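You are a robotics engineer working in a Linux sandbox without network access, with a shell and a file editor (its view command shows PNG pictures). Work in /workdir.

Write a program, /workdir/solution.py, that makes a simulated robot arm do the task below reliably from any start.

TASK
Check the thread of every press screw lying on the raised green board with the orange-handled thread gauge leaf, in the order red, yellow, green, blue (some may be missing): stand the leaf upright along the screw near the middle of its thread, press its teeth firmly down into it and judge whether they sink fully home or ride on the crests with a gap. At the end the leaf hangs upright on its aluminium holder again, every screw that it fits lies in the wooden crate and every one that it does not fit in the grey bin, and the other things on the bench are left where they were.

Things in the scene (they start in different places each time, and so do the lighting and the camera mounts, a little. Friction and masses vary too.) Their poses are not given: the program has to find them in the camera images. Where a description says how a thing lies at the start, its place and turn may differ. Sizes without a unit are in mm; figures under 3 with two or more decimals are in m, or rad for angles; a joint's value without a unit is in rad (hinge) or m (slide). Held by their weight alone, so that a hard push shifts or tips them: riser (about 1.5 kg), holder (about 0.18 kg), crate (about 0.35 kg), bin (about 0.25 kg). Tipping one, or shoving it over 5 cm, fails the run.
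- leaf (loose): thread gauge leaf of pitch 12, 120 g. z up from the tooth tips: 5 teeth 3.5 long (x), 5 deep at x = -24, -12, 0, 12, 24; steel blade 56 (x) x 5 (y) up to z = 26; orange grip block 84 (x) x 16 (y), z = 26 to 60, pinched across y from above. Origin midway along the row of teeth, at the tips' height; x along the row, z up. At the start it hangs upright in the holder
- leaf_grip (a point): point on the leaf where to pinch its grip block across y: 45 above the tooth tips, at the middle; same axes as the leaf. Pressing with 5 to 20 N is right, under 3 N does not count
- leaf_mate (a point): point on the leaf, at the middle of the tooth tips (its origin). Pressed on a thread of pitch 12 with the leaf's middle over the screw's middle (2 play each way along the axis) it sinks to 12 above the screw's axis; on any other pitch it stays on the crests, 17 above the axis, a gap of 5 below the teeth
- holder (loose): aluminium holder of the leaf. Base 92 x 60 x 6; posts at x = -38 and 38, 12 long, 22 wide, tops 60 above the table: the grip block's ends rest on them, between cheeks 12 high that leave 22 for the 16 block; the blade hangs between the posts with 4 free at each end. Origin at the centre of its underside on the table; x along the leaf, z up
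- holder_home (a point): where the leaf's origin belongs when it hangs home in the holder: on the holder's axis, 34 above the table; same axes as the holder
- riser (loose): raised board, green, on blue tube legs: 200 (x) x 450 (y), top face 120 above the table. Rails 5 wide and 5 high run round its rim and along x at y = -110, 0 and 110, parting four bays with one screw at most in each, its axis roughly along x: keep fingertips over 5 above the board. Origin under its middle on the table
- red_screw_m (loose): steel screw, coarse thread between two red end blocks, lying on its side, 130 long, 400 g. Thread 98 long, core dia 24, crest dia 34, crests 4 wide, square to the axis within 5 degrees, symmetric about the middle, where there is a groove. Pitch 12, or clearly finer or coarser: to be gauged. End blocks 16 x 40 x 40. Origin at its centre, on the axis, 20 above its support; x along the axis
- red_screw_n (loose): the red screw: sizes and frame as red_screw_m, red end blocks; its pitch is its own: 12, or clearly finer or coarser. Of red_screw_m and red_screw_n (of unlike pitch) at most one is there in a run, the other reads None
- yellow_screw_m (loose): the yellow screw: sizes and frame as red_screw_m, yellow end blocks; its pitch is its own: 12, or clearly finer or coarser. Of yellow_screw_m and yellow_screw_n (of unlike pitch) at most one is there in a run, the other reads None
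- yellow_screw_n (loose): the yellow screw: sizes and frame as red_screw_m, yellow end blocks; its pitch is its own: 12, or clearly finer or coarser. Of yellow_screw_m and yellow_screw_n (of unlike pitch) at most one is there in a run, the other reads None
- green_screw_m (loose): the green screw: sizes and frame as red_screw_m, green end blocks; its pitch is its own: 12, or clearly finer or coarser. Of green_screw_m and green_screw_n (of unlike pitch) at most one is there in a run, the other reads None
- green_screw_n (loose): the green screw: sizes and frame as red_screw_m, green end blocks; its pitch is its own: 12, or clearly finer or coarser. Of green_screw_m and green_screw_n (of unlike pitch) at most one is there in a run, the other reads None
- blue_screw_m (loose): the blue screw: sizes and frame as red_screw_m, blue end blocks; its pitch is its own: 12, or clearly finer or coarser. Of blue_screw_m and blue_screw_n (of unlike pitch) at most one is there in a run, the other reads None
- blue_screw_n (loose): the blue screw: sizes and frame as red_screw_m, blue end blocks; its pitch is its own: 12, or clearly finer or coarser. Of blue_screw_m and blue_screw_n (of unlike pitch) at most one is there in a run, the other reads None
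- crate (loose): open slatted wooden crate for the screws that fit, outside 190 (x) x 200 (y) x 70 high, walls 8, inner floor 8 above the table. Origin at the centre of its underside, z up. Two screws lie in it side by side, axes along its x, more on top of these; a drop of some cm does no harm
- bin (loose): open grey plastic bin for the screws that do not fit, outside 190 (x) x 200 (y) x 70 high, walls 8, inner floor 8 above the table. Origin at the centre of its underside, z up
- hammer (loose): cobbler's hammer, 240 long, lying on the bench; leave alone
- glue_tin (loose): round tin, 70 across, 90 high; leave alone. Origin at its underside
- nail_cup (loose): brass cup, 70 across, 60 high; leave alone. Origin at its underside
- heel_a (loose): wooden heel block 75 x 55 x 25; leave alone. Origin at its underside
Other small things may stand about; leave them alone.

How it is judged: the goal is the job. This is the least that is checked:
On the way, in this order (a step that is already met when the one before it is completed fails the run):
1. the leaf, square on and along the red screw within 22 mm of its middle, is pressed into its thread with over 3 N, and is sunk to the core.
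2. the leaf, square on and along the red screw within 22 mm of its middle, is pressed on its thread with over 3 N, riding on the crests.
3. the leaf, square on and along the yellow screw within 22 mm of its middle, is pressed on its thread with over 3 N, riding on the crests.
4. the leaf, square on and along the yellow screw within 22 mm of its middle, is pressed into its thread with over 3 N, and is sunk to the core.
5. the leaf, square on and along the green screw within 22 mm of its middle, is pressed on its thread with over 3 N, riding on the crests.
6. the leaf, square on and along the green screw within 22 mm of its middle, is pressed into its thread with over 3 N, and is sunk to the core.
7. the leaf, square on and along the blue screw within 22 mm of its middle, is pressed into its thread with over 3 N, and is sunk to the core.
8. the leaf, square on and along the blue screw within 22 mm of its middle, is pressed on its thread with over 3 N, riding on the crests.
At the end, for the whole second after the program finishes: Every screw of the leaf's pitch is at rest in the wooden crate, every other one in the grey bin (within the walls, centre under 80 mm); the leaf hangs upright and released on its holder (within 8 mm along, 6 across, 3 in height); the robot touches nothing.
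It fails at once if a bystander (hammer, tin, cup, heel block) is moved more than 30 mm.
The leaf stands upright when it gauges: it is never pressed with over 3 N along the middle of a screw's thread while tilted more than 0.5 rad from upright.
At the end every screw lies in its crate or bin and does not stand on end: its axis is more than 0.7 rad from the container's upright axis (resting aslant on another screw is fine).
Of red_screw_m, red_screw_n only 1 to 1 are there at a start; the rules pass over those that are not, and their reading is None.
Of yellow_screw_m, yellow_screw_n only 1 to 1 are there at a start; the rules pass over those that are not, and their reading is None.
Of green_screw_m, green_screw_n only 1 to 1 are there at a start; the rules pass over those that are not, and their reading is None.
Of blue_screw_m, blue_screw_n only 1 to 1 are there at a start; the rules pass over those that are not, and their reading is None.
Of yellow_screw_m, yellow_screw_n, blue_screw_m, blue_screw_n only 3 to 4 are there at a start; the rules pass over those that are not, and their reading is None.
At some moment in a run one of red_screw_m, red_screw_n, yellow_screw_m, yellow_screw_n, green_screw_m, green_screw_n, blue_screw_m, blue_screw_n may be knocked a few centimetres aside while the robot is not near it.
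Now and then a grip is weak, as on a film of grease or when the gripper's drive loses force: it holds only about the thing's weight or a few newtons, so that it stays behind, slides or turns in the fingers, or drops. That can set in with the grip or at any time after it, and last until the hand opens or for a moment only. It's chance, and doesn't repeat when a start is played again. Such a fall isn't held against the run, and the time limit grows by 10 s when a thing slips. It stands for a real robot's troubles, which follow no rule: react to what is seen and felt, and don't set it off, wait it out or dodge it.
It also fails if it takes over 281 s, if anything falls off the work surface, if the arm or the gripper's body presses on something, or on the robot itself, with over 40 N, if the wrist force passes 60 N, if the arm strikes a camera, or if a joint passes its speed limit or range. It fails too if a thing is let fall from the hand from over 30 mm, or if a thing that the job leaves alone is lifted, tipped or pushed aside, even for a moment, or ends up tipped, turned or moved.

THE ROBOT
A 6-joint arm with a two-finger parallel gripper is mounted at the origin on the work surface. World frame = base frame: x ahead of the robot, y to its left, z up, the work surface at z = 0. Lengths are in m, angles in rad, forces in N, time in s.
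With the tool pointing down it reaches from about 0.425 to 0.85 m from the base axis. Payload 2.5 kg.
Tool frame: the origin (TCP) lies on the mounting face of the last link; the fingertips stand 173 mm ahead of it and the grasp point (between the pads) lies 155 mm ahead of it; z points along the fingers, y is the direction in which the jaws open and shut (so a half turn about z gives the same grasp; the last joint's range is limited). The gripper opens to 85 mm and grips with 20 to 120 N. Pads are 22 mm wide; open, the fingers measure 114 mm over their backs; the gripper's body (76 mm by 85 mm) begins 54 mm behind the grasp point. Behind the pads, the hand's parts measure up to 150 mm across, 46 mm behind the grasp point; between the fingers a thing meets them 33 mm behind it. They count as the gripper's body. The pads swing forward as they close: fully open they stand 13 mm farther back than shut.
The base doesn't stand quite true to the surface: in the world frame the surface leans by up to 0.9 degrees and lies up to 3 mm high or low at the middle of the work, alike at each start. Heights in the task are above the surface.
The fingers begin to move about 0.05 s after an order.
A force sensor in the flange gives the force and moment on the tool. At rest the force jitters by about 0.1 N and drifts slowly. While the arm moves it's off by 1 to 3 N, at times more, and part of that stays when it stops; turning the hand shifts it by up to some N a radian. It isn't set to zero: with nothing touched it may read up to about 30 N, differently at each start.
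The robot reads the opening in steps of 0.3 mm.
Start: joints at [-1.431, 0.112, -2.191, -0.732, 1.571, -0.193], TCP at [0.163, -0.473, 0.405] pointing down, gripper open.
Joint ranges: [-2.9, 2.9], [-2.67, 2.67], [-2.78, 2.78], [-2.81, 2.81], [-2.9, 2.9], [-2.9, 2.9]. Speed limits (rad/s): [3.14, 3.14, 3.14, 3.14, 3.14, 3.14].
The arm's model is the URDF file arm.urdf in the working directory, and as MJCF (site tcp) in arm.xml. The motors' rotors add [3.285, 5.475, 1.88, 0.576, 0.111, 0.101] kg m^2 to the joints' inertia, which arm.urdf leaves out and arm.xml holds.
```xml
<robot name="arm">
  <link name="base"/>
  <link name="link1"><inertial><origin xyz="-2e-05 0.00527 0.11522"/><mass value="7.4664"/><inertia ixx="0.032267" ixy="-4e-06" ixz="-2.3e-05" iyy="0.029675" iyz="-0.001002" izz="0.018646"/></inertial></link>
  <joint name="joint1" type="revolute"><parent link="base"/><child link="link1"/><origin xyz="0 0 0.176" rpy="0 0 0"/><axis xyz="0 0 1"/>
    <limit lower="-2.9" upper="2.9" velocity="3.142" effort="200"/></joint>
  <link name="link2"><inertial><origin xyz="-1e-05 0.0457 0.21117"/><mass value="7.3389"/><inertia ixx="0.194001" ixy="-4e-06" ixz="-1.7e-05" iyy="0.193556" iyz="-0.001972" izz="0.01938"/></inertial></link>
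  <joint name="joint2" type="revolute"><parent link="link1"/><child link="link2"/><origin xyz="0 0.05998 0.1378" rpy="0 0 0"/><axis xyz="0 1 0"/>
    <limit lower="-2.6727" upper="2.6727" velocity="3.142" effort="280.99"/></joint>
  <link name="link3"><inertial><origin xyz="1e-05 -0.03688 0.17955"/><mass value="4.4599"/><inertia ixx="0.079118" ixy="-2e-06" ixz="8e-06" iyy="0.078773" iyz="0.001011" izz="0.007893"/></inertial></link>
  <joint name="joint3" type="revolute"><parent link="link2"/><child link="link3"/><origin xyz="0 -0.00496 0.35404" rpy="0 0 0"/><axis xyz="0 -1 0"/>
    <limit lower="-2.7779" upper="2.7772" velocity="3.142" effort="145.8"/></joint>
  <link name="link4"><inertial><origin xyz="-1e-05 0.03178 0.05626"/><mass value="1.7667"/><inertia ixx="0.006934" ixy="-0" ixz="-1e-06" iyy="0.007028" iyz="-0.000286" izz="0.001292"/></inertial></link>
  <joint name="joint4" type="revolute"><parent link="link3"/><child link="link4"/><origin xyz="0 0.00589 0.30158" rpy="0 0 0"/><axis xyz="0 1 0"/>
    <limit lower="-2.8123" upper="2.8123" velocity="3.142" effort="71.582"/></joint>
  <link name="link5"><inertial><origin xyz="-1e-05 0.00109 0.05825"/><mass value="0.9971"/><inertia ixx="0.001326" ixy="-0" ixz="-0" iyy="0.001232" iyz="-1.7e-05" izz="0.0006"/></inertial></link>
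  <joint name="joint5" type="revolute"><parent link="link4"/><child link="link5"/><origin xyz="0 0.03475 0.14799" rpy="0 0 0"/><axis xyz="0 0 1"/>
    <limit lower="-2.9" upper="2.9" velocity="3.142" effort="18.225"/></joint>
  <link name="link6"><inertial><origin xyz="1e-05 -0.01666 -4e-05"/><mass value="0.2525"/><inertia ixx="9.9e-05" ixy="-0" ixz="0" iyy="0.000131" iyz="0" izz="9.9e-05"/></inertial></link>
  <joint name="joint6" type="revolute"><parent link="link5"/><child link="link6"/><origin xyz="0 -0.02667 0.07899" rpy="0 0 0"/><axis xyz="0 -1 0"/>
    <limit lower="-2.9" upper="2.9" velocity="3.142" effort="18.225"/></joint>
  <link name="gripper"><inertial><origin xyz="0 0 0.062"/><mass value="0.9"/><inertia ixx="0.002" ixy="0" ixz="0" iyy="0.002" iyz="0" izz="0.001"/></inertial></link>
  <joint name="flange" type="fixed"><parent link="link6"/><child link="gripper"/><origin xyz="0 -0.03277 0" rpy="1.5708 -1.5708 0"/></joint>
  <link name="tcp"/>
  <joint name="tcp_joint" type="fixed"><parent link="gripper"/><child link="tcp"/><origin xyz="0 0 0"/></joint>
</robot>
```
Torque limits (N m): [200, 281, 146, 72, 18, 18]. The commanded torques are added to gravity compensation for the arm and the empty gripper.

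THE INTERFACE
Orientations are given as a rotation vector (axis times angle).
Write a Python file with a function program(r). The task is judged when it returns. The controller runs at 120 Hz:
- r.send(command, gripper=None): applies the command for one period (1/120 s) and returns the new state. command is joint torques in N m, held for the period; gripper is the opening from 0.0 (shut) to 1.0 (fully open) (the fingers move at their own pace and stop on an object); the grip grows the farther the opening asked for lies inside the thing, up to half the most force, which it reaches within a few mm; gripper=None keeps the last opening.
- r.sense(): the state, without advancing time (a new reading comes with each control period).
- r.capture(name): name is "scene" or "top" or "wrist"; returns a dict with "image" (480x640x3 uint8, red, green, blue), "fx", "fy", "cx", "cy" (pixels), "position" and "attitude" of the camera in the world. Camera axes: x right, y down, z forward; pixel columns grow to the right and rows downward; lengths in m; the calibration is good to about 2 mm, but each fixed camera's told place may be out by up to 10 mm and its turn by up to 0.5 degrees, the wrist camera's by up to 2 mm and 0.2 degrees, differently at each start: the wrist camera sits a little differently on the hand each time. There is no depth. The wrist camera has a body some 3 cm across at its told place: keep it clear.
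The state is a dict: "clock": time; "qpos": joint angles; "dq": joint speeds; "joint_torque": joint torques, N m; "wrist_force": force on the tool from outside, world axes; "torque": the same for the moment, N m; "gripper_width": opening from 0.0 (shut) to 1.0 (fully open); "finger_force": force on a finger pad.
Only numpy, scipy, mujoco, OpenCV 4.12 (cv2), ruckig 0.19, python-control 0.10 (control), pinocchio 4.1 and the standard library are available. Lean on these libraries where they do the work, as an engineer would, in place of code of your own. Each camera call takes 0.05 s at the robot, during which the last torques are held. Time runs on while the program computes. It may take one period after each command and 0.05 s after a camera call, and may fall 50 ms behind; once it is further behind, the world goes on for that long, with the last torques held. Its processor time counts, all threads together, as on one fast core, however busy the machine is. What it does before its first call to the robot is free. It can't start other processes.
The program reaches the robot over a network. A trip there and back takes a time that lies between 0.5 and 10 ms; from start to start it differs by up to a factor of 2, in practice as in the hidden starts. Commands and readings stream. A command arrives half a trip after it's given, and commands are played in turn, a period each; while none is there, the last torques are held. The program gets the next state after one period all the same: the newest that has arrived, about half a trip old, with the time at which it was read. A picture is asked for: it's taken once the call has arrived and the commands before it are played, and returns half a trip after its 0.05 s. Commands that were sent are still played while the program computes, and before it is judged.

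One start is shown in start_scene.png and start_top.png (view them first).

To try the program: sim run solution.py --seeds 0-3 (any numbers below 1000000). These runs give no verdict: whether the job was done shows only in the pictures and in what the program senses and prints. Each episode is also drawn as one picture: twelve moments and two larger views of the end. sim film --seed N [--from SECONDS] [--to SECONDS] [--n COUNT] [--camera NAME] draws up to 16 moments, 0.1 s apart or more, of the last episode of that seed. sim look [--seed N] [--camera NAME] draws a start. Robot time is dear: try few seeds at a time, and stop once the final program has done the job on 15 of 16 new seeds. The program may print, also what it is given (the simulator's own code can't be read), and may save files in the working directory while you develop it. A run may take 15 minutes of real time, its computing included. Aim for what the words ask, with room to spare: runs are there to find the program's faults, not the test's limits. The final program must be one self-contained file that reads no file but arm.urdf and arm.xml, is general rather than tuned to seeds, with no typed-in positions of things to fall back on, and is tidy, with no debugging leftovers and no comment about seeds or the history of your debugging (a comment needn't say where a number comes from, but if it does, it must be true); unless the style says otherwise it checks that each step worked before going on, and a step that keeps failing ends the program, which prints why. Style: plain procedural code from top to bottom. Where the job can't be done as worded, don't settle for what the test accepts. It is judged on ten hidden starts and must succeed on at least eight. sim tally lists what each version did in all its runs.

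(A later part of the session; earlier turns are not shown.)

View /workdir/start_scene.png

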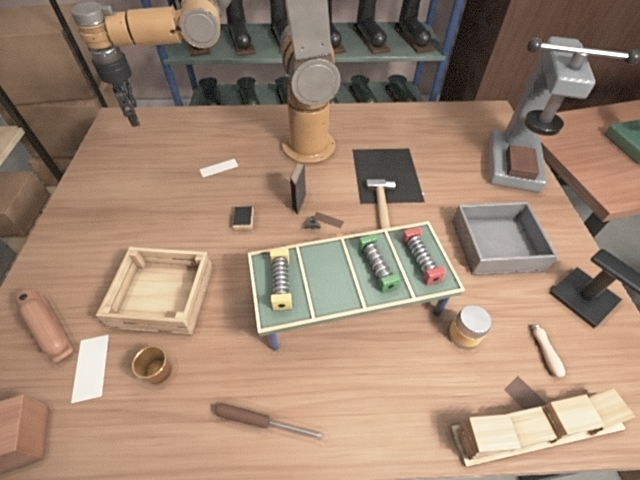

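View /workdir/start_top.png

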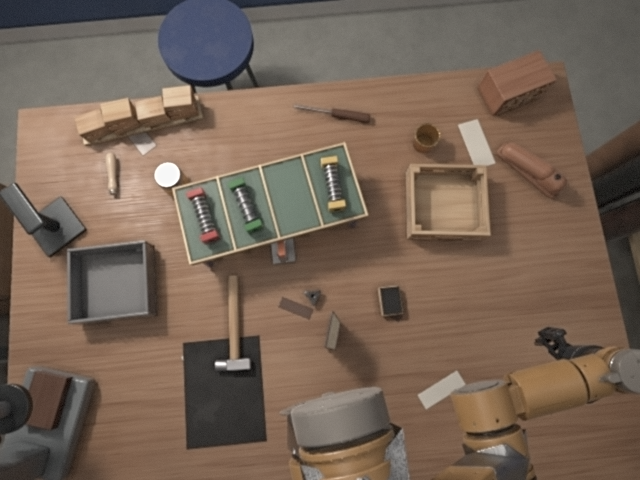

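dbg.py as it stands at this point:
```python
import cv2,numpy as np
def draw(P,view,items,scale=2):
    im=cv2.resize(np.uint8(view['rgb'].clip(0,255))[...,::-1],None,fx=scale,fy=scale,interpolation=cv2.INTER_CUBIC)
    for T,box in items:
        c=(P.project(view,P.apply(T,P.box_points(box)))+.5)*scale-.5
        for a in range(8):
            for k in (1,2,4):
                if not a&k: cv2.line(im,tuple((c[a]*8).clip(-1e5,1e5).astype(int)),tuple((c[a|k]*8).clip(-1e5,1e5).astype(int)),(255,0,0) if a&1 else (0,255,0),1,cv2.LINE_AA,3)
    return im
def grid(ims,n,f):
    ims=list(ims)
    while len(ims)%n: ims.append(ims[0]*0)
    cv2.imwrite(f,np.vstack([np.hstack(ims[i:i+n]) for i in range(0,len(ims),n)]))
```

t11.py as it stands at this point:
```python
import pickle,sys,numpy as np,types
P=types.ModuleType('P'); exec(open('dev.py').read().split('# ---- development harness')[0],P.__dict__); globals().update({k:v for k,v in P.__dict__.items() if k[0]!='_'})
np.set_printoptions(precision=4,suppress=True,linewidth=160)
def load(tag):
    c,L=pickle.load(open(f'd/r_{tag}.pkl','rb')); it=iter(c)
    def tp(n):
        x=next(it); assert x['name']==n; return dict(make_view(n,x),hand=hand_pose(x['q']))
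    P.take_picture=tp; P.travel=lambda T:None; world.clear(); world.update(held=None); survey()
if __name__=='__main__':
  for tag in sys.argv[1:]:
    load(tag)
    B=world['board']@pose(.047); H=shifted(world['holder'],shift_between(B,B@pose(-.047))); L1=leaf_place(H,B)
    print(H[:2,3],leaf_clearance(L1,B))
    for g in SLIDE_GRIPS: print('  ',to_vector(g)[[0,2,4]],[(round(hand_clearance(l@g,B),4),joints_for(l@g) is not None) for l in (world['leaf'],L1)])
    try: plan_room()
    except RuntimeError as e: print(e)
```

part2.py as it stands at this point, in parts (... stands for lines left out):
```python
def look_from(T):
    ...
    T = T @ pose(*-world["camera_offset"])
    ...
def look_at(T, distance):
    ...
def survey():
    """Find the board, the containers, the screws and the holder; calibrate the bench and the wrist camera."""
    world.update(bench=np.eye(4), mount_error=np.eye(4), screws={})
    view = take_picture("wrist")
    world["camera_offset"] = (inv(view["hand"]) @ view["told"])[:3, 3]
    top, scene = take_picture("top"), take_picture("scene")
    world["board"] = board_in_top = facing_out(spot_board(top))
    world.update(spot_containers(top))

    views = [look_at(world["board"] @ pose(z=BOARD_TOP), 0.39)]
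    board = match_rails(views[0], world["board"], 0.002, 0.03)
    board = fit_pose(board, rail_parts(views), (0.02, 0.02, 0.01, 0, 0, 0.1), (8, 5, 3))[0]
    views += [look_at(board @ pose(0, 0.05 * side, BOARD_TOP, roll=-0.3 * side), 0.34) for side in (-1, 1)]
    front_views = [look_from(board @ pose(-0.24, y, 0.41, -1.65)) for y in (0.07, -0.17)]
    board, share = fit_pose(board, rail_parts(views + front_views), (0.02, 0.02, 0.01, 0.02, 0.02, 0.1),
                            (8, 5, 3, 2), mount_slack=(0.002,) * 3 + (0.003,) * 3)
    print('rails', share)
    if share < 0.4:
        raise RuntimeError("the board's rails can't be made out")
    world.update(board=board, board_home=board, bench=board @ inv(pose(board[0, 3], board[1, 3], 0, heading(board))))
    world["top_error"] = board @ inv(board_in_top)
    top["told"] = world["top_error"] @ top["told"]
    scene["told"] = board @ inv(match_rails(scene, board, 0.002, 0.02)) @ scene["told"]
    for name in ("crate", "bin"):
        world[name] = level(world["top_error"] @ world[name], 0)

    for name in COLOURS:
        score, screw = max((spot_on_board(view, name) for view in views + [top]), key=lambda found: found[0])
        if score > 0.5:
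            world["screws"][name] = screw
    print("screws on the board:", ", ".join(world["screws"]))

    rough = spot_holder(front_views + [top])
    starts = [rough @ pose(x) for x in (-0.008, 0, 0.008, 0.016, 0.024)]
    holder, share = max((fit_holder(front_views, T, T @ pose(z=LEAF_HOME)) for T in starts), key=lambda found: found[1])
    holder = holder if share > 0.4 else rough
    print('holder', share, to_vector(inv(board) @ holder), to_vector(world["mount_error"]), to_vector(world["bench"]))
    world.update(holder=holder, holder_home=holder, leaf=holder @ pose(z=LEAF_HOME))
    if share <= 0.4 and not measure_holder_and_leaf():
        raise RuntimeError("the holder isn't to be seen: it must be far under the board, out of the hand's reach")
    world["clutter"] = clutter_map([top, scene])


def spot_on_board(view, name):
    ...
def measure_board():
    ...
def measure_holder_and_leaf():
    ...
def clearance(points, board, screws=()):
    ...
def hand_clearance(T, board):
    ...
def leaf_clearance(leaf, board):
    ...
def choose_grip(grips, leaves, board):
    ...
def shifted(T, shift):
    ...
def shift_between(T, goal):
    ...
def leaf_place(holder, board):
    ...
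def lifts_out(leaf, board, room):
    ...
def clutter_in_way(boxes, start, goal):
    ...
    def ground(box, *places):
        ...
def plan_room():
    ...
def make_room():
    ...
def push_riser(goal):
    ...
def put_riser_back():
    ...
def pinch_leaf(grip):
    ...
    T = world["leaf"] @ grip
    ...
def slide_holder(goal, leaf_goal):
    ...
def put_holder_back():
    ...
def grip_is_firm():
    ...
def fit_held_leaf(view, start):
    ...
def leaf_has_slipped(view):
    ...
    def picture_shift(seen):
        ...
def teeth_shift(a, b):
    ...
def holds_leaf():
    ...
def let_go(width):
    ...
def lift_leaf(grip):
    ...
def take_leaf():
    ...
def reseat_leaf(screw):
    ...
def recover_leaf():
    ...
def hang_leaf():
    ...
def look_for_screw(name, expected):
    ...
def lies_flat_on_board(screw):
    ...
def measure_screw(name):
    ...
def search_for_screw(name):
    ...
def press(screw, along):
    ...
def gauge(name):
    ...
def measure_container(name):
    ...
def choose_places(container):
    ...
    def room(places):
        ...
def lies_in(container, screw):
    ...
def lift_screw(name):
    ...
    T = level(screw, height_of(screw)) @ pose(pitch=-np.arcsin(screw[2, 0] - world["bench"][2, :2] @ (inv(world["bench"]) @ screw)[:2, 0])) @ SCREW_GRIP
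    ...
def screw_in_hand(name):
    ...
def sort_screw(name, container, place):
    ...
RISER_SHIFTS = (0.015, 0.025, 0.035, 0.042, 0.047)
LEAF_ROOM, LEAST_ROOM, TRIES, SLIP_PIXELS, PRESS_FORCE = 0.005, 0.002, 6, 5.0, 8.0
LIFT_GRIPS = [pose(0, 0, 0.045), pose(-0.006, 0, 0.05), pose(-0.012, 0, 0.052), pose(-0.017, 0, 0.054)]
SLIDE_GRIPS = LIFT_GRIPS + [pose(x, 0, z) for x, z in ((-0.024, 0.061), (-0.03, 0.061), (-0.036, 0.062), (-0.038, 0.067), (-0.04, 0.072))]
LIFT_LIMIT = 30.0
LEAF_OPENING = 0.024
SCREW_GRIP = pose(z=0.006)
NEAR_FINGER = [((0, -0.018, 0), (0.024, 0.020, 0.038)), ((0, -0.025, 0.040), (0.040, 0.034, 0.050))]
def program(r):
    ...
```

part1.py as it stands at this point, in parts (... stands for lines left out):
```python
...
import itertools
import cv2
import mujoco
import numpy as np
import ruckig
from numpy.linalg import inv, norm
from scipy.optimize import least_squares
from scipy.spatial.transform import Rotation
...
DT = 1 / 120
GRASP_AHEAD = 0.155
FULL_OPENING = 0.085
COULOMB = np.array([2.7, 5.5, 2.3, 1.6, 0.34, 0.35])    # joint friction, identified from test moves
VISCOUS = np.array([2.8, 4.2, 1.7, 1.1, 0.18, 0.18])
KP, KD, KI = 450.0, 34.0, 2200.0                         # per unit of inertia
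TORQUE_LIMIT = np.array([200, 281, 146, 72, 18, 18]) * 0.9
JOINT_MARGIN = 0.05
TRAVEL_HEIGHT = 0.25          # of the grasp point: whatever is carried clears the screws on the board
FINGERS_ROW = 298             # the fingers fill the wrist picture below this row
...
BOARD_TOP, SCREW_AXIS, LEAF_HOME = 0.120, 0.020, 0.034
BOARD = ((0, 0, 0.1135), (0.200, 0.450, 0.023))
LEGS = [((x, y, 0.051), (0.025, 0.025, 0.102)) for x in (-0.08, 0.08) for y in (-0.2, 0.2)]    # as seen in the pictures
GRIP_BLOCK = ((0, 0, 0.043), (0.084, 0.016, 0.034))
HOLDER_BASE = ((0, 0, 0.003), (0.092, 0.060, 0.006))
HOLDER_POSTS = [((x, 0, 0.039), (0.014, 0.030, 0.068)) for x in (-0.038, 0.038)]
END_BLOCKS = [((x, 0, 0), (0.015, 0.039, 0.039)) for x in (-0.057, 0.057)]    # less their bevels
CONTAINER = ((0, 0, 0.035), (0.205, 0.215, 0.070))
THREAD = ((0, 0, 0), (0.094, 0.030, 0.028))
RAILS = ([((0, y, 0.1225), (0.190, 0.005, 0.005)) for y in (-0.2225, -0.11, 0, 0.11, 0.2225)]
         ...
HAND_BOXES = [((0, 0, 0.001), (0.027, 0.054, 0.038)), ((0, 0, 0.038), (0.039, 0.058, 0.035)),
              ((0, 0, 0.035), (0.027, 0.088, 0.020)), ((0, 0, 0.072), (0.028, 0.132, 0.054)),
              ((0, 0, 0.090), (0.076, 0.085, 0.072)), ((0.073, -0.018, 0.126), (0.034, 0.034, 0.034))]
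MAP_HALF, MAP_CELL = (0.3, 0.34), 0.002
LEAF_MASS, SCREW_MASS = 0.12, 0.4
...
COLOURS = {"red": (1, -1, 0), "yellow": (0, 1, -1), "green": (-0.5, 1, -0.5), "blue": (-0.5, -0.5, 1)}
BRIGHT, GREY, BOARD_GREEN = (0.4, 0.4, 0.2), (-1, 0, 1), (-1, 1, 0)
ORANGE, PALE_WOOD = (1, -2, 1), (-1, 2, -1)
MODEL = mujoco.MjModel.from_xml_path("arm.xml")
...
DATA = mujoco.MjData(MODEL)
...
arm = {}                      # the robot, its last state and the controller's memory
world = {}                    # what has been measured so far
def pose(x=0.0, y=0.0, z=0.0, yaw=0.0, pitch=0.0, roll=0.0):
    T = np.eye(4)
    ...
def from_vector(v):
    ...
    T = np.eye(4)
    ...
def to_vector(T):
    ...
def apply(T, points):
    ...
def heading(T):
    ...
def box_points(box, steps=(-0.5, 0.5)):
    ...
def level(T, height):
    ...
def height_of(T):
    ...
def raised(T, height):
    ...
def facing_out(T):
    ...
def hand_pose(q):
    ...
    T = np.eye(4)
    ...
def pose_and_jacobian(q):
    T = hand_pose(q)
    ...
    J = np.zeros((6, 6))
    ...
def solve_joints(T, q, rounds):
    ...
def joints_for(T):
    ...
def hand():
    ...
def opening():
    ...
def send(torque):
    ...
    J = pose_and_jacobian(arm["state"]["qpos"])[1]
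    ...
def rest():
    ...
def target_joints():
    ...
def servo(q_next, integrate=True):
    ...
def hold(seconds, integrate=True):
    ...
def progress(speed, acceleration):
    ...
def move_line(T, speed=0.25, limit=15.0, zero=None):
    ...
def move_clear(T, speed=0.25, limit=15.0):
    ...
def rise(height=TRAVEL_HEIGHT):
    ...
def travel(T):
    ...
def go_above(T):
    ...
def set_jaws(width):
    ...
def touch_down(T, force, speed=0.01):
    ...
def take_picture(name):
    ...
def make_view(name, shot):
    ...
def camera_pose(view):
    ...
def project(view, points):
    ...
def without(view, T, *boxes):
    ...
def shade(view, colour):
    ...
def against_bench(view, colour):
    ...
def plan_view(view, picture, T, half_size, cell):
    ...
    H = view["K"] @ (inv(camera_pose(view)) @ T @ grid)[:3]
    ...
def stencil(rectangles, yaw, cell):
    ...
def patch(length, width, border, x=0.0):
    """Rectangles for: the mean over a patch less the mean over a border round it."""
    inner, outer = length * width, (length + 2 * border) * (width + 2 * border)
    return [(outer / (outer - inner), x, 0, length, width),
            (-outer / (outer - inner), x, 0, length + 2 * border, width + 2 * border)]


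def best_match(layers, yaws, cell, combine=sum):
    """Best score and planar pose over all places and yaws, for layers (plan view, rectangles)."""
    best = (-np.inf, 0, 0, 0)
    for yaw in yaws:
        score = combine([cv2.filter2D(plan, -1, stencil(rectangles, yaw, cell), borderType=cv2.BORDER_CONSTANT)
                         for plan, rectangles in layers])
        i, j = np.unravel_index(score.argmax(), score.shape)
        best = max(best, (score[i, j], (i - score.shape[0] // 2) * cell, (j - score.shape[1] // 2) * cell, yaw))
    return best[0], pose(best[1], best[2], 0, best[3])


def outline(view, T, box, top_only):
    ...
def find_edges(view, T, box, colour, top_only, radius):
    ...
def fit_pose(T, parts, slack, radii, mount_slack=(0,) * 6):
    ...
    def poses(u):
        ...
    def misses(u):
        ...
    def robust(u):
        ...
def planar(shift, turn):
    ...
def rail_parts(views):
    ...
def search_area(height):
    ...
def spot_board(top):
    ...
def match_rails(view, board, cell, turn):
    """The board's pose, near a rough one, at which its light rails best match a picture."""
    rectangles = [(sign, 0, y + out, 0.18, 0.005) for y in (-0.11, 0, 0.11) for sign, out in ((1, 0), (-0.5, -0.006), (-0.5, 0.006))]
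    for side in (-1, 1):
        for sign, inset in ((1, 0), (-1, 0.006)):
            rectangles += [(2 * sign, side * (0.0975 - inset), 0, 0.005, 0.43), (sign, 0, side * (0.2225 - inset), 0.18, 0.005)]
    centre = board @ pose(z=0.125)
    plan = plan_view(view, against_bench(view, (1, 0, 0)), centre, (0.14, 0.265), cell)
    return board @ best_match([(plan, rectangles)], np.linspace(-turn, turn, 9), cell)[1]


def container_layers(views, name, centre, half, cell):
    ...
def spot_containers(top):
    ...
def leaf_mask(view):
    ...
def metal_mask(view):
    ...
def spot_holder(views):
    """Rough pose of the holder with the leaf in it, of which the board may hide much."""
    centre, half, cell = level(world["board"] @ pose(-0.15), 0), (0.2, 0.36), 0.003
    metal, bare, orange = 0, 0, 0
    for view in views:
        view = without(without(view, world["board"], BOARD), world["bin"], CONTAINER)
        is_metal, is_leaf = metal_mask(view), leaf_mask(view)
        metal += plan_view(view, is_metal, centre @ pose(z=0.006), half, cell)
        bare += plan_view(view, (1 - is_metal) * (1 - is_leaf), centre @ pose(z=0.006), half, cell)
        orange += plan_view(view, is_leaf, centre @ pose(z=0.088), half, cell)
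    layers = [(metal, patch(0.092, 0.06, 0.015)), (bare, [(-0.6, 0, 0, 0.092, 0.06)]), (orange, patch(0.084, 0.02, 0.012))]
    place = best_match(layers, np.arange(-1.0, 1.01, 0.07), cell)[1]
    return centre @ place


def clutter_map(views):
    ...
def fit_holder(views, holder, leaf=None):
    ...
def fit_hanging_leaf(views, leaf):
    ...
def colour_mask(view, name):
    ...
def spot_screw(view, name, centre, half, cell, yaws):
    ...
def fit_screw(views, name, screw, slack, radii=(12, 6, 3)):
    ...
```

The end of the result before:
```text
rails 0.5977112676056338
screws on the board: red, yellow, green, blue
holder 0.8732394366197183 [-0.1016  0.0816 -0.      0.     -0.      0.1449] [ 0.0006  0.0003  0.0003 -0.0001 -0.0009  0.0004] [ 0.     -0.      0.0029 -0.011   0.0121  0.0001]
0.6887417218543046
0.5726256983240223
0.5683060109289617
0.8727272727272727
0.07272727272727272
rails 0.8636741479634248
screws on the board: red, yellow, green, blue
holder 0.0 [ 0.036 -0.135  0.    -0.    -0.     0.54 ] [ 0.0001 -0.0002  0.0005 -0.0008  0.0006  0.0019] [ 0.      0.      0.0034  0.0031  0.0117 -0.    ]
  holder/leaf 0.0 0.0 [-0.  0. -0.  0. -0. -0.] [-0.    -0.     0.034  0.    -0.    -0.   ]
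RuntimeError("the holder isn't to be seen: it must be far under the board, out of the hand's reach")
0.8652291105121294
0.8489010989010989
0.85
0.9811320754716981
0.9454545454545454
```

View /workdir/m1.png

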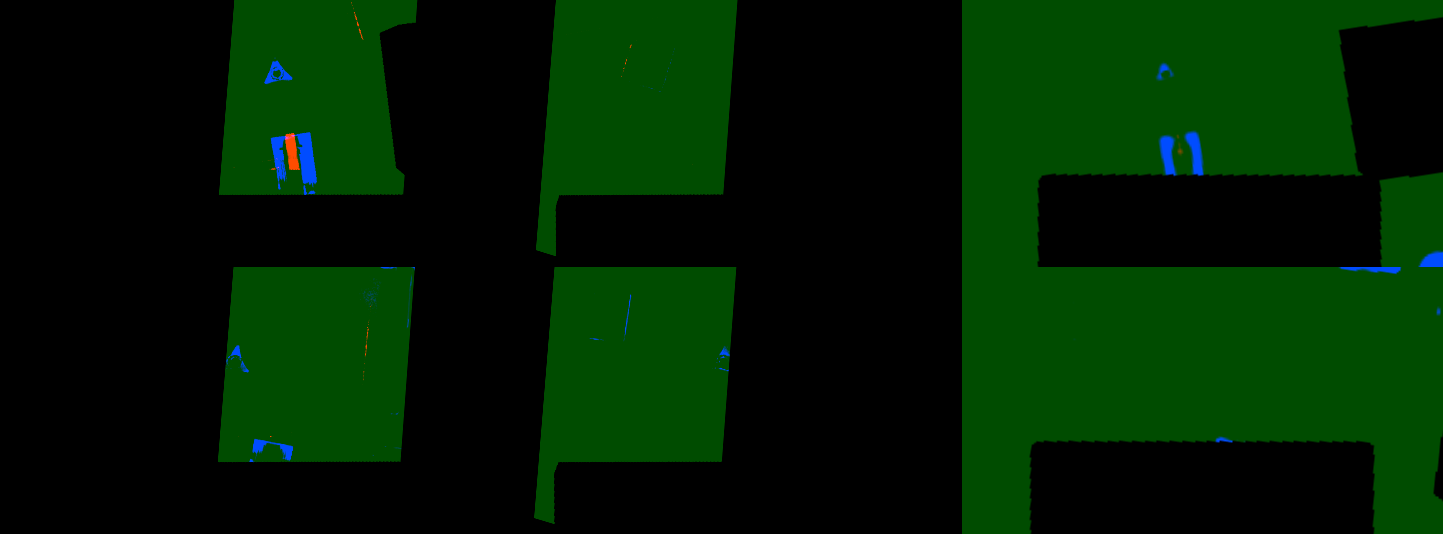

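```bash
cd /workdir && cat > t19.py <<'E'
exec(open('t11.py').read().split("if __name__")[0])
import glob,io,contextlib
for f in sorted(glob.glob('d/r_*.pkl')):
    tag=f[4:-4]; b=io.StringIO()
    with contextlib.redirect_stdout(b):
        try: load(tag)
        except (AssertionError,StopIteration,RuntimeError) as e: print('ERR',repr(e)[:40])
    print(tag,' | '.join(l[:150] for l in b.getvalue().split('\n') if l.startswith(('rails','holder','ERR'))))
E
python3 t19.py > a.txt; cat a.txt
python3 - <<'E'
import pickle
c,L=pickle.load(open('/workdir/d/r_60675.pkl','rb'))
im=c[7]['image']; print(im[205:235,60].tolist()); print(im[260,110:150].tolist())
E
```

```text
49674 rails 0.8821576763485477 | holder 0.8115942028985508 [-0.0974  0.0658 -0.     -0.      0.     -0.0211] [ 0.0007  0.0001 -0.0003  0.0003 -0.0006  0.0008] [ 0.0001 -0.      0.0043
51978 rails 0.8636741479634248 | holder 0.0 [ 0.036 -0.135  0.    -0.    -0.     0.54 ] [ 0.0001 -0.0002  0.0005 -0.0008  0.0006  0.0019] [ 0.      0.      0.0034  0.0031  0.0117 -0.  | ERR RuntimeError("the holder isn't to be see
54199 rails 0.88 | holder 0.5777777777777777 [-0.0646 -0.0659 -0.     -0.      0.      0.0636] [-0.0001 -0.0014  0.0002  0.001  -0.0018  0.0002] [ 0.     -0.      0.0035
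55879 ERR AssertionError()
55911 rails 0.8899082568807339 | holder 0.7701149425287356 [-0.1432 -0.0315 -0.      0.      0.     -0.2838] [-0.0007 -0.0003  0.0015 -0.0004 -0.0016  0.0014] [ 0.      0.      0.0039
56154 rails 0.8951747088186356 | holder 0.8717948717948718 [-0.1312 -0.0771  0.     -0.     -0.     -0.0925] [ 0.0002 -0.0004  0.0018 -0.0002  0.0012 -0.0002] [ 0.     -0.      0.0033
60675 rails 0.5977112676056338 | holder 0.8732394366197183 [-0.1016  0.0816 -0.      0.     -0.      0.1449] [ 0.0006  0.0003  0.0003 -0.0001 -0.0009  0.0004] [ 0.     -0.      0.0029
61528 rails 0.8851913477537438 | holder 0.8536585365853658 [-0.0773 -0.0751  0.     -0.     -0.      0.2882] [ 0.0004 -0.001   0.0003 -0.0005  0.0012  0.0009] [ 0.     -0.      0.0035
61580 rails 0.87215411558669 | holder 0.6666666666666666 [-0.0742 -0.0248  0.     -0.      0.      0.5823] [ 0.001   0.      0.0023  0.0001 -0.0005  0.0006] [ 0.     -0.      0.004 
61810 rails 0.8740978348035284 | holder 0.6052631578947368 [-0.1412 -0.0903 -0.      0.      0.      0.2281] [ 0.0003 -0.0013  0.0014  0.0007 -0.0005  0.0017] [ 0.     -0.      0.0035
68465 rails 0.8529900332225914 | holder 0.7638888888888888 [-0.1079 -0.0759 -0.      0.      0.      0.4763] [-0.0004 -0.001   0.0007  0.0008 -0.0004 -0.0002] [ 0.     -0.      0.0035
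76529 rails 0.8825 | holder 0.7849462365591398 [-0.1109  0.0879 -0.      0.      0.      0.1768] [ 0.0003 -0.0013  0.0012  0.0005  0.0004 -0.0006] [ 0.     -0.      0.0034
79246 rails 0.8889776357827476 | holder 0.8172043010752689 [-0.1217  0.0943 -0.     -0.     -0.      0.1016] [ 0.0016 -0.0011  0.0022  0.0013 -0.0001  0.0002] [ 0.      0.      0.0043
81481 rails 0.8837209302325582 | holder 0.8717948717948718 [-0.22    0.2406  0.      0.      0.     -0.1075] [ 0.0009 -0.0012  0.0014  0.0001 -0.0009  0.0003] [ 0.      0.      0.0029
81876 rails 0.8881469115191987 | holder 0.5869565217391305 [-0.0431 -0.0519  0.     -0.     -0.      0.3708] [ 0.0004 -0.0006  0.0019  0.001   0.0006  0.0008] [ 0.     -0.      0.0041
82235 rails 0.8769968051118211 | holder 0.8387096774193549 [-0.0263  0.0727  0.     -0.      0.      0.0957] [ 0.0009 -0.0018  0.0013  0.001   0.0012 -0.0007] [ 0.     -0.      0.0039
84277 rails 0.897822445561139 | holder 0.7241379310344828 [-0.0482  0.0603 -0.      0.      0.      0.2125] [ 0.0013 -0.0005  0.0011 -0.0006  0.001  -0.0006] [ 0.     -0.      0.0032
85195 rails 0.8831064851881505 | holder 0.0 [-0.054  0.288  0.    -0.     0.     0.05 ] [-0.0001 -0.0009  0.0023  0.0004  0.0003  0.0008] [ 0.      0.      0.0038  0.0034  0.012  -0. 
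86571 rails 0.8799039231385108 | holder 0.8205128205128205 [-0.0545  0.0427  0.      0.      0.     -0.2212] [ 0.0016 -0.0012  0.      0.0004  0.001   0.001 ] [ 0.      0.      0.0034
92511 rails 0.8896321070234113 | holder 0.896551724137931 [-0.0497 -0.0674  0.      0.      0.      0.5506] [ 0.0005 -0.0011 -0.0008  0.001   0.0008  0.0003] [ 0.     -0.      0.0043 
[[150, 113, 92], [153, 117, 95], [156, 122, 100], [147, 115, 93], [138, 108, 86], [135, 106, 84], [120, 91, 67], [136, 105, 80], [171, 140, 112], [255, 255, 228], [255, 243, 212], [252, 224, 193], [250, 224, 193], [254, 232, 201], [255, 250, 223], [255, 246, 221], [202, 192, 172], [189, 184, 167], [196, 194, 179], [193, 193, 180], [200, 200, 187], [208, 209, 195], [211, 212, 199], [216, 217, 204], [215, 215, 202], [217, 217, 204], [216, 216, 203], [216, 216, 203], [217, 217, 204], [214, 214, 201]]
[[142, 144, 132], [141, 144, 132], [144, 146, 135], [147, 149, 138], [142, 145, 133], [148, 150, 139], [144, 146, 135], [142, 144, 133], [145, 148, 136], [144, 146, 134], [148, 151, 139], [152, 154, 143], [149, 151, 140], [148, 150, 139], [151, 153, 142], [149, 150, 138], [154, 152, 139], [148, 141, 126], [158, 145, 126], [255, 234, 211], [255, 237, 210], [246, 216, 187], [240, 210, 180], [255, 237, 208], [255, 245, 216], [255, 252, 224], [223, 192, 166], [133, 102, 77], [144, 114, 91], [130, 106, 85], [101, 83, 64], [85, 72, 55], [79, 69, 53], [85, 75, 59], [83, 73, 56], [85, 75, 58], [86, 74, 57], [92, 80, 63], [90, 77, 59], [94, 80, 63]]
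```

```bash
cd /workdir && cat > t20.py <<'E'
exec(open('t11.py').read().split("if __name__")[0])
from dbg import *
tag=sys.argv[1]
orig=P.fit_pose
def fp(T,parts,*a,**k):
    R,s=orig(T,parts,*a,**k); print(len(parts),to_vector(T),to_vector(R),s); return R,s
P.fit_pose=fp
try: load(tag)
except Exception as e: print(repr(e))
c,L=pickle.load(open(f'd/r_{tag}.pkl','rb'))
V=[make_view('wrist',x) for x in c[3:8]]
grid([draw(P,v,[(world['board'],r) for r in RAILS],1.5)[:460] for v in V],2,'m1.png')
E
python3 t20.py 60675
```

View /workdir/m1.png

```text
7 [ 0.6243  0.0197  0.      0.      0.     -0.18  ] [ 0.6224  0.0197  0.0063  0.      0.     -0.1861] 0.9441860465116279
7 [ 0.5954 -0.0912  0.0063  0.      0.     -0.1861] [ 0.5938 -0.0953 -0.0022  0.      0.     -0.184 ] 0.6920529801324503
35 [ 0.5938 -0.0953 -0.0022  0.      0.     -0.184 ] [ 0.5918 -0.0967 -0.0032 -0.012   0.011  -0.1857] 0.5977112676056338
rails 0.5977112676056338
screws on the board: red, yellow, green, blue
2 [ 0.4985  0.0023 -0.0031 -0.0113  0.0117 -0.0657] [ 0.507   0.0023 -0.0032 -0.0112  0.0119 -0.0406] 0.8285714285714286
2 [ 0.5065  0.0018 -0.0032 -0.0113  0.0117 -0.0657] [ 0.507   0.0023 -0.0032 -0.0112  0.0119 -0.0408] 0.8732394366197183
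2 [ 0.5145  0.0012 -0.0033 -0.0113  0.0117 -0.0657] [ 0.5071  0.0023 -0.0032 -0.0112  0.0119 -0.0406] 0.8571428571428571
2 [ 0.5225  0.0007 -0.0034 -0.0113  0.0117 -0.0657] [ 0.5283  0.0014 -0.0035 -0.0112  0.0118 -0.0416] 0.7037037037037037
2 [ 0.5305  0.0002 -0.0035 -0.0113  0.0117 -0.0657] [ 0.529   0.0014 -0.0035 -0.0112  0.0118 -0.0426] 0.7413793103448276
holder 0.8732394366197183 [-0.1016  0.0816 -0.      0.     -0.      0.1449] [ 0.0006  0.0003  0.0003 -0.0001 -0.0009  0.0004] [ 0.     -0.      0.0029 -0.011   0.0121  0.0001]
```

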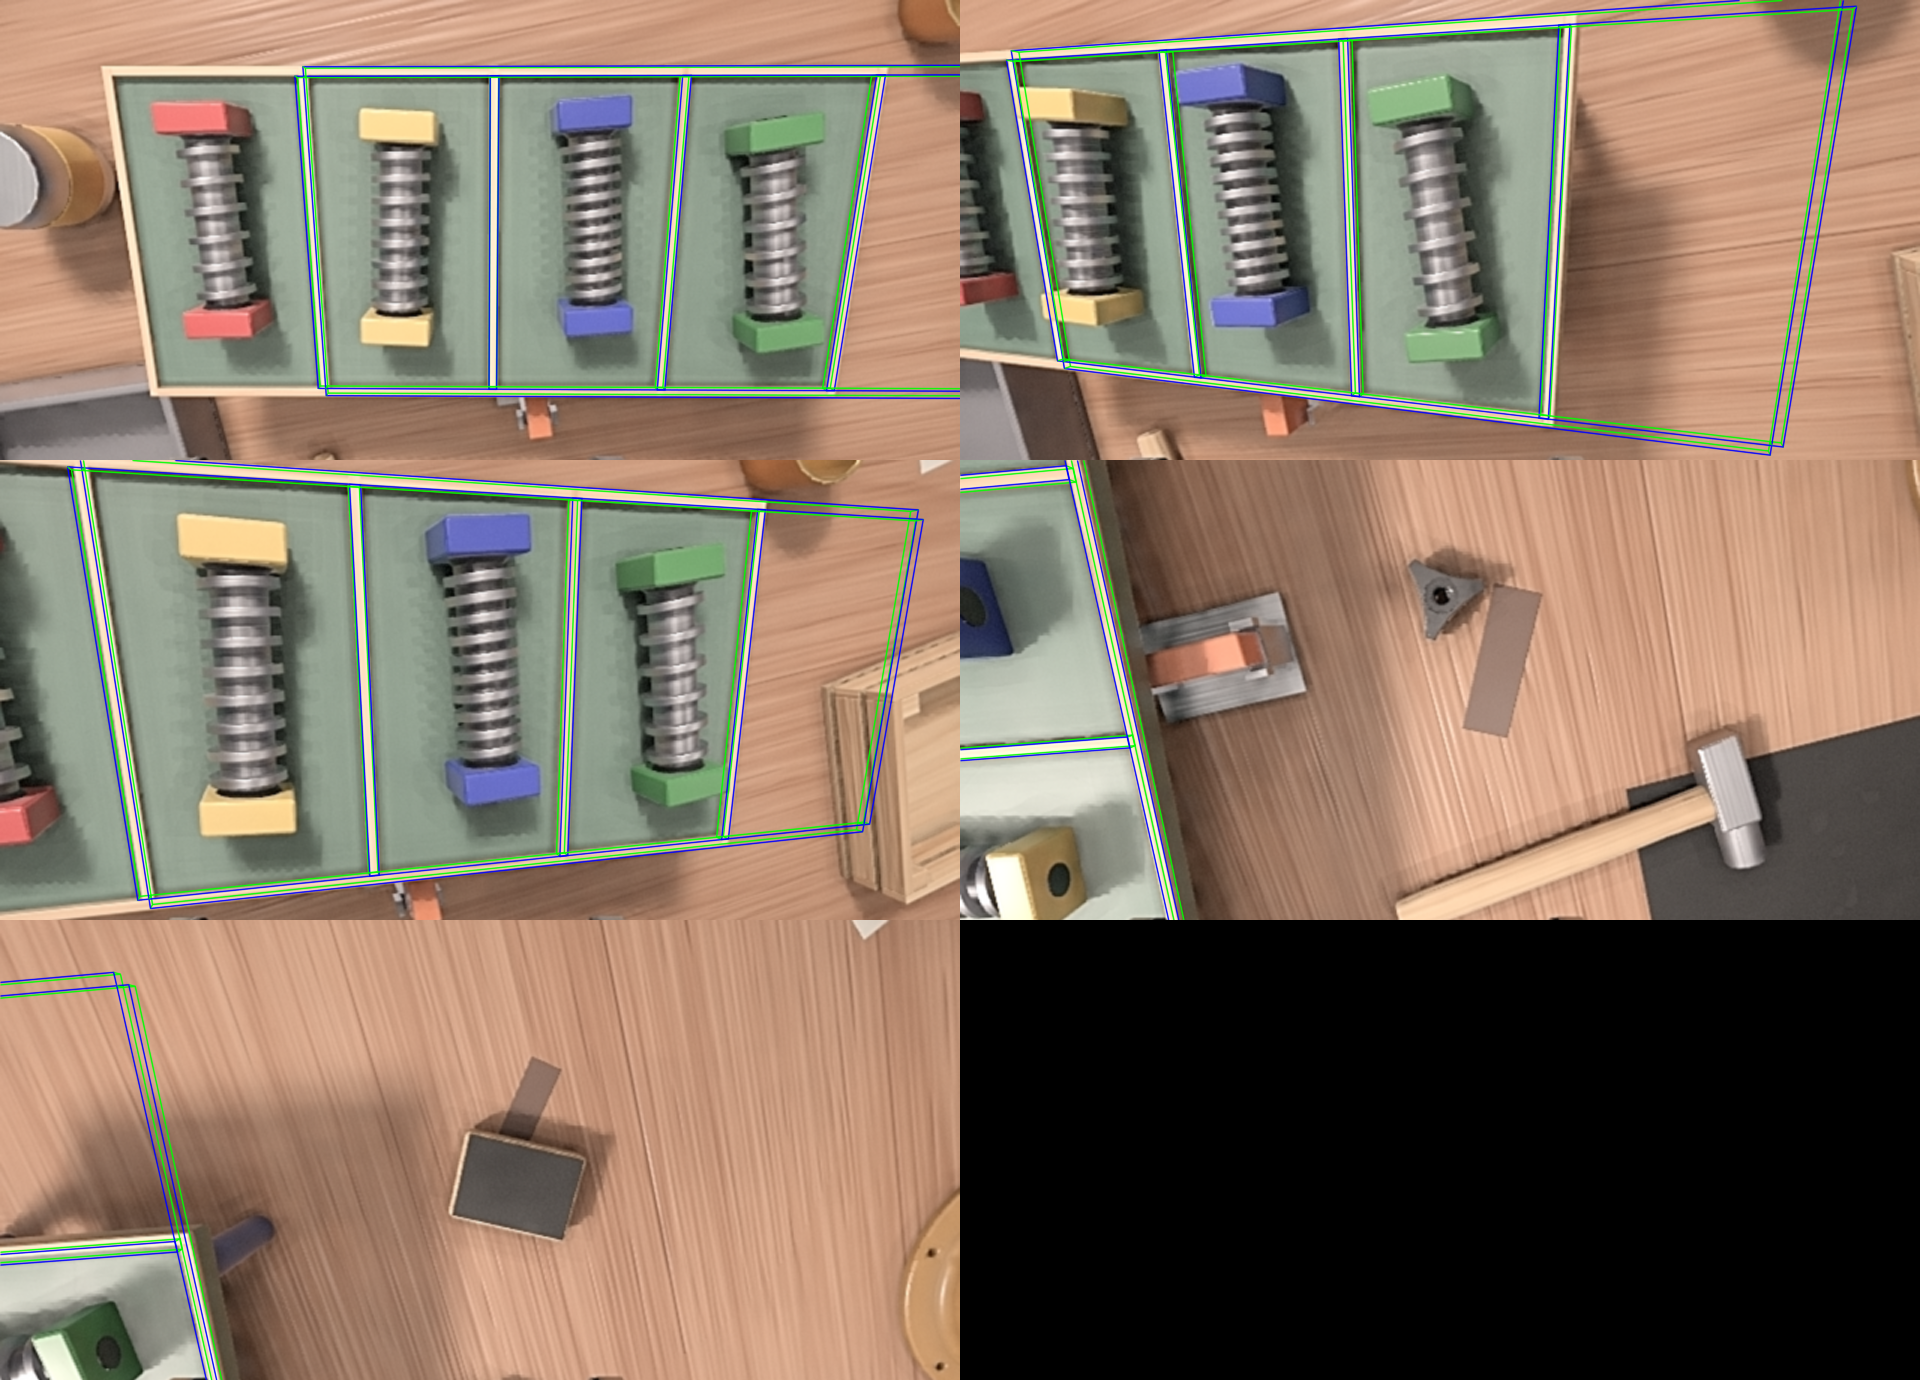

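```bash
cd /workdir && python3 - <<'E'
s=open('part2.py').read()
s=s.replace('''    if share < 0.4:
        raise RuntimeError("the board's rails''','''    if share < 0.7:
        raise RuntimeError("the board's rails''')
open('part2.py','w').write(s)
s=open('part1.py').read()
s=s.replace('''def best_match(layers, yaws, cell, combine=sum):
    """Best score and planar pose over all places and yaws, for layers (plan view, rectangles)."""''','''def best_match(layers, yaws, cell, combine=sum, reach=1.0):
    """Best score and planar pose, within `reach` of the middle, for layers (plan view, rectangles)."""''')
s=s.replace('''        i, j = np.unravel_index(score.argmax(), score.shape)
''','''        score = score[tuple(slice(max(n // 2 - round(reach / cell), 0), n // 2 + round(reach / cell) + 1) for n in score.shape)]
        i, j = np.unravel_index(score.argmax(), score.shape)
''')
s=s.replace("np.linspace(-turn, turn, 9), cell)[1]","np.linspace(-turn, turn, 9), cell, reach=0.05)[1]")
s=s.replace("(bare, [(-0.6, 0, 0, 0.092, 0.06)])","(bare, [(-0.3, 0, y, 0.092, 0.014) for y in (-0.022, 0.022)])")
open('part1.py','w').write(s)
E
cat part1.py part2.py harness.py > dev.py; python3 t19.py > b.txt; cut -c1-140 b.txt; grep -l 85195 o*.txt
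```

```text
49674 rails 0.8821576763485477 | holder 0.8115942028985508 [-0.0974  0.0658 -0.     -0.      0.     -0.0211] [ 0.0007  0.0001 -0.0003  0.000
51978 rails 0.8636741479634248 | holder 0.6428571428571429 [-0.0405  0.0401 -0.     -0.     -0.     -0.2041] [ 0.0001 -0.0002  0.0005 -0.000
54199 rails 0.88 | holder 0.5777777777777777 [-0.0646 -0.0659 -0.     -0.      0.      0.0636] [-0.0001 -0.0014  0.0002  0.001  -0.0018  0.0
55879 ERR AssertionError()
55911 rails 0.8899082568807339 | holder 0.7701149425287356 [-0.1432 -0.0315 -0.      0.      0.     -0.2838] [-0.0007 -0.0003  0.0015 -0.000
56154 rails 0.8951747088186356 | holder 0.8717948717948718 [-0.1312 -0.0771  0.     -0.     -0.     -0.0925] [ 0.0002 -0.0004  0.0018 -0.000
60675 rails 0.9062801932367149 | holder 0.8985507246376812 [-0.1014 -0.0297 -0.      0.      0.      0.1456] [ 0.0007  0.0006 -0.0001 -0.000
61528 rails 0.8851913477537438 | holder 0.7441860465116279 [-0.0773 -0.0755  0.     -0.      0.      0.2748] [ 0.0004 -0.001   0.0003 -0.000
61580 rails 0.87215411558669 | holder 0.6666666666666666 [-0.0742 -0.0248  0.     -0.      0.      0.5823] [ 0.001   0.      0.0023  0.0001 
61810 rails 0.8740978348035284 | holder 0.6052631578947368 [-0.1412 -0.0903 -0.      0.      0.      0.2281] [ 0.0003 -0.0013  0.0014  0.000
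68465 rails 0.8529900332225914 | holder 0.7638888888888888 [-0.1079 -0.0759 -0.      0.      0.      0.4763] [-0.0004 -0.001   0.0007  0.000
76529 rails 0.8825 | holder 0.7849462365591398 [-0.1109  0.0879 -0.      0.      0.      0.1768] [ 0.0003 -0.0013  0.0012  0.0005  0.0004 -0
79246 rails 0.8889776357827476 | holder 0.8279569892473119 [-0.1218  0.0943  0.     -0.     -0.      0.1021] [ 0.0016 -0.0011  0.0022  0.001
81481 rails 0.8837209302325582 | holder 0.8717948717948718 [-0.22    0.2406  0.      0.      0.     -0.1075] [ 0.0009 -0.0012  0.0014  0.000
81876 rails 0.8881469115191987 | holder 0.5869565217391305 [-0.0431 -0.0519  0.     -0.     -0.      0.3708] [ 0.0004 -0.0006  0.0019  0.001
82235 rails 0.8769968051118211 | holder 0.8709677419354839 [-0.0264  0.0729  0.     -0.      0.      0.103 ] [ 0.0009 -0.0018  0.0013  0.001
84277 rails 0.897822445561139 | holder 0.7241379310344828 [-0.0482  0.0603 -0.      0.      0.      0.2125] [ 0.0013 -0.0005  0.0011 -0.0006
85195 rails 0.8831064851881505 | holder 0.0 [-0.057  0.288  0.    -0.     0.     0.05 ] [-0.0001 -0.0009  0.0023  0.0004  0.0003  0.0008] [ 
86571 rails 0.8799039231385108 | holder 0.8205128205128205 [-0.0545  0.0427  0.      0.      0.     -0.2212] [ 0.0016 -0.0012  0.      0.000
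92511 rails 0.8896321070234113 | holder 0.896551724137931 [-0.0497 -0.0674  0.      0.      0.      0.5506] [ 0.0005 -0.0011 -0.0008  0.001 
o6.txt
o_26_6_44.txt
```

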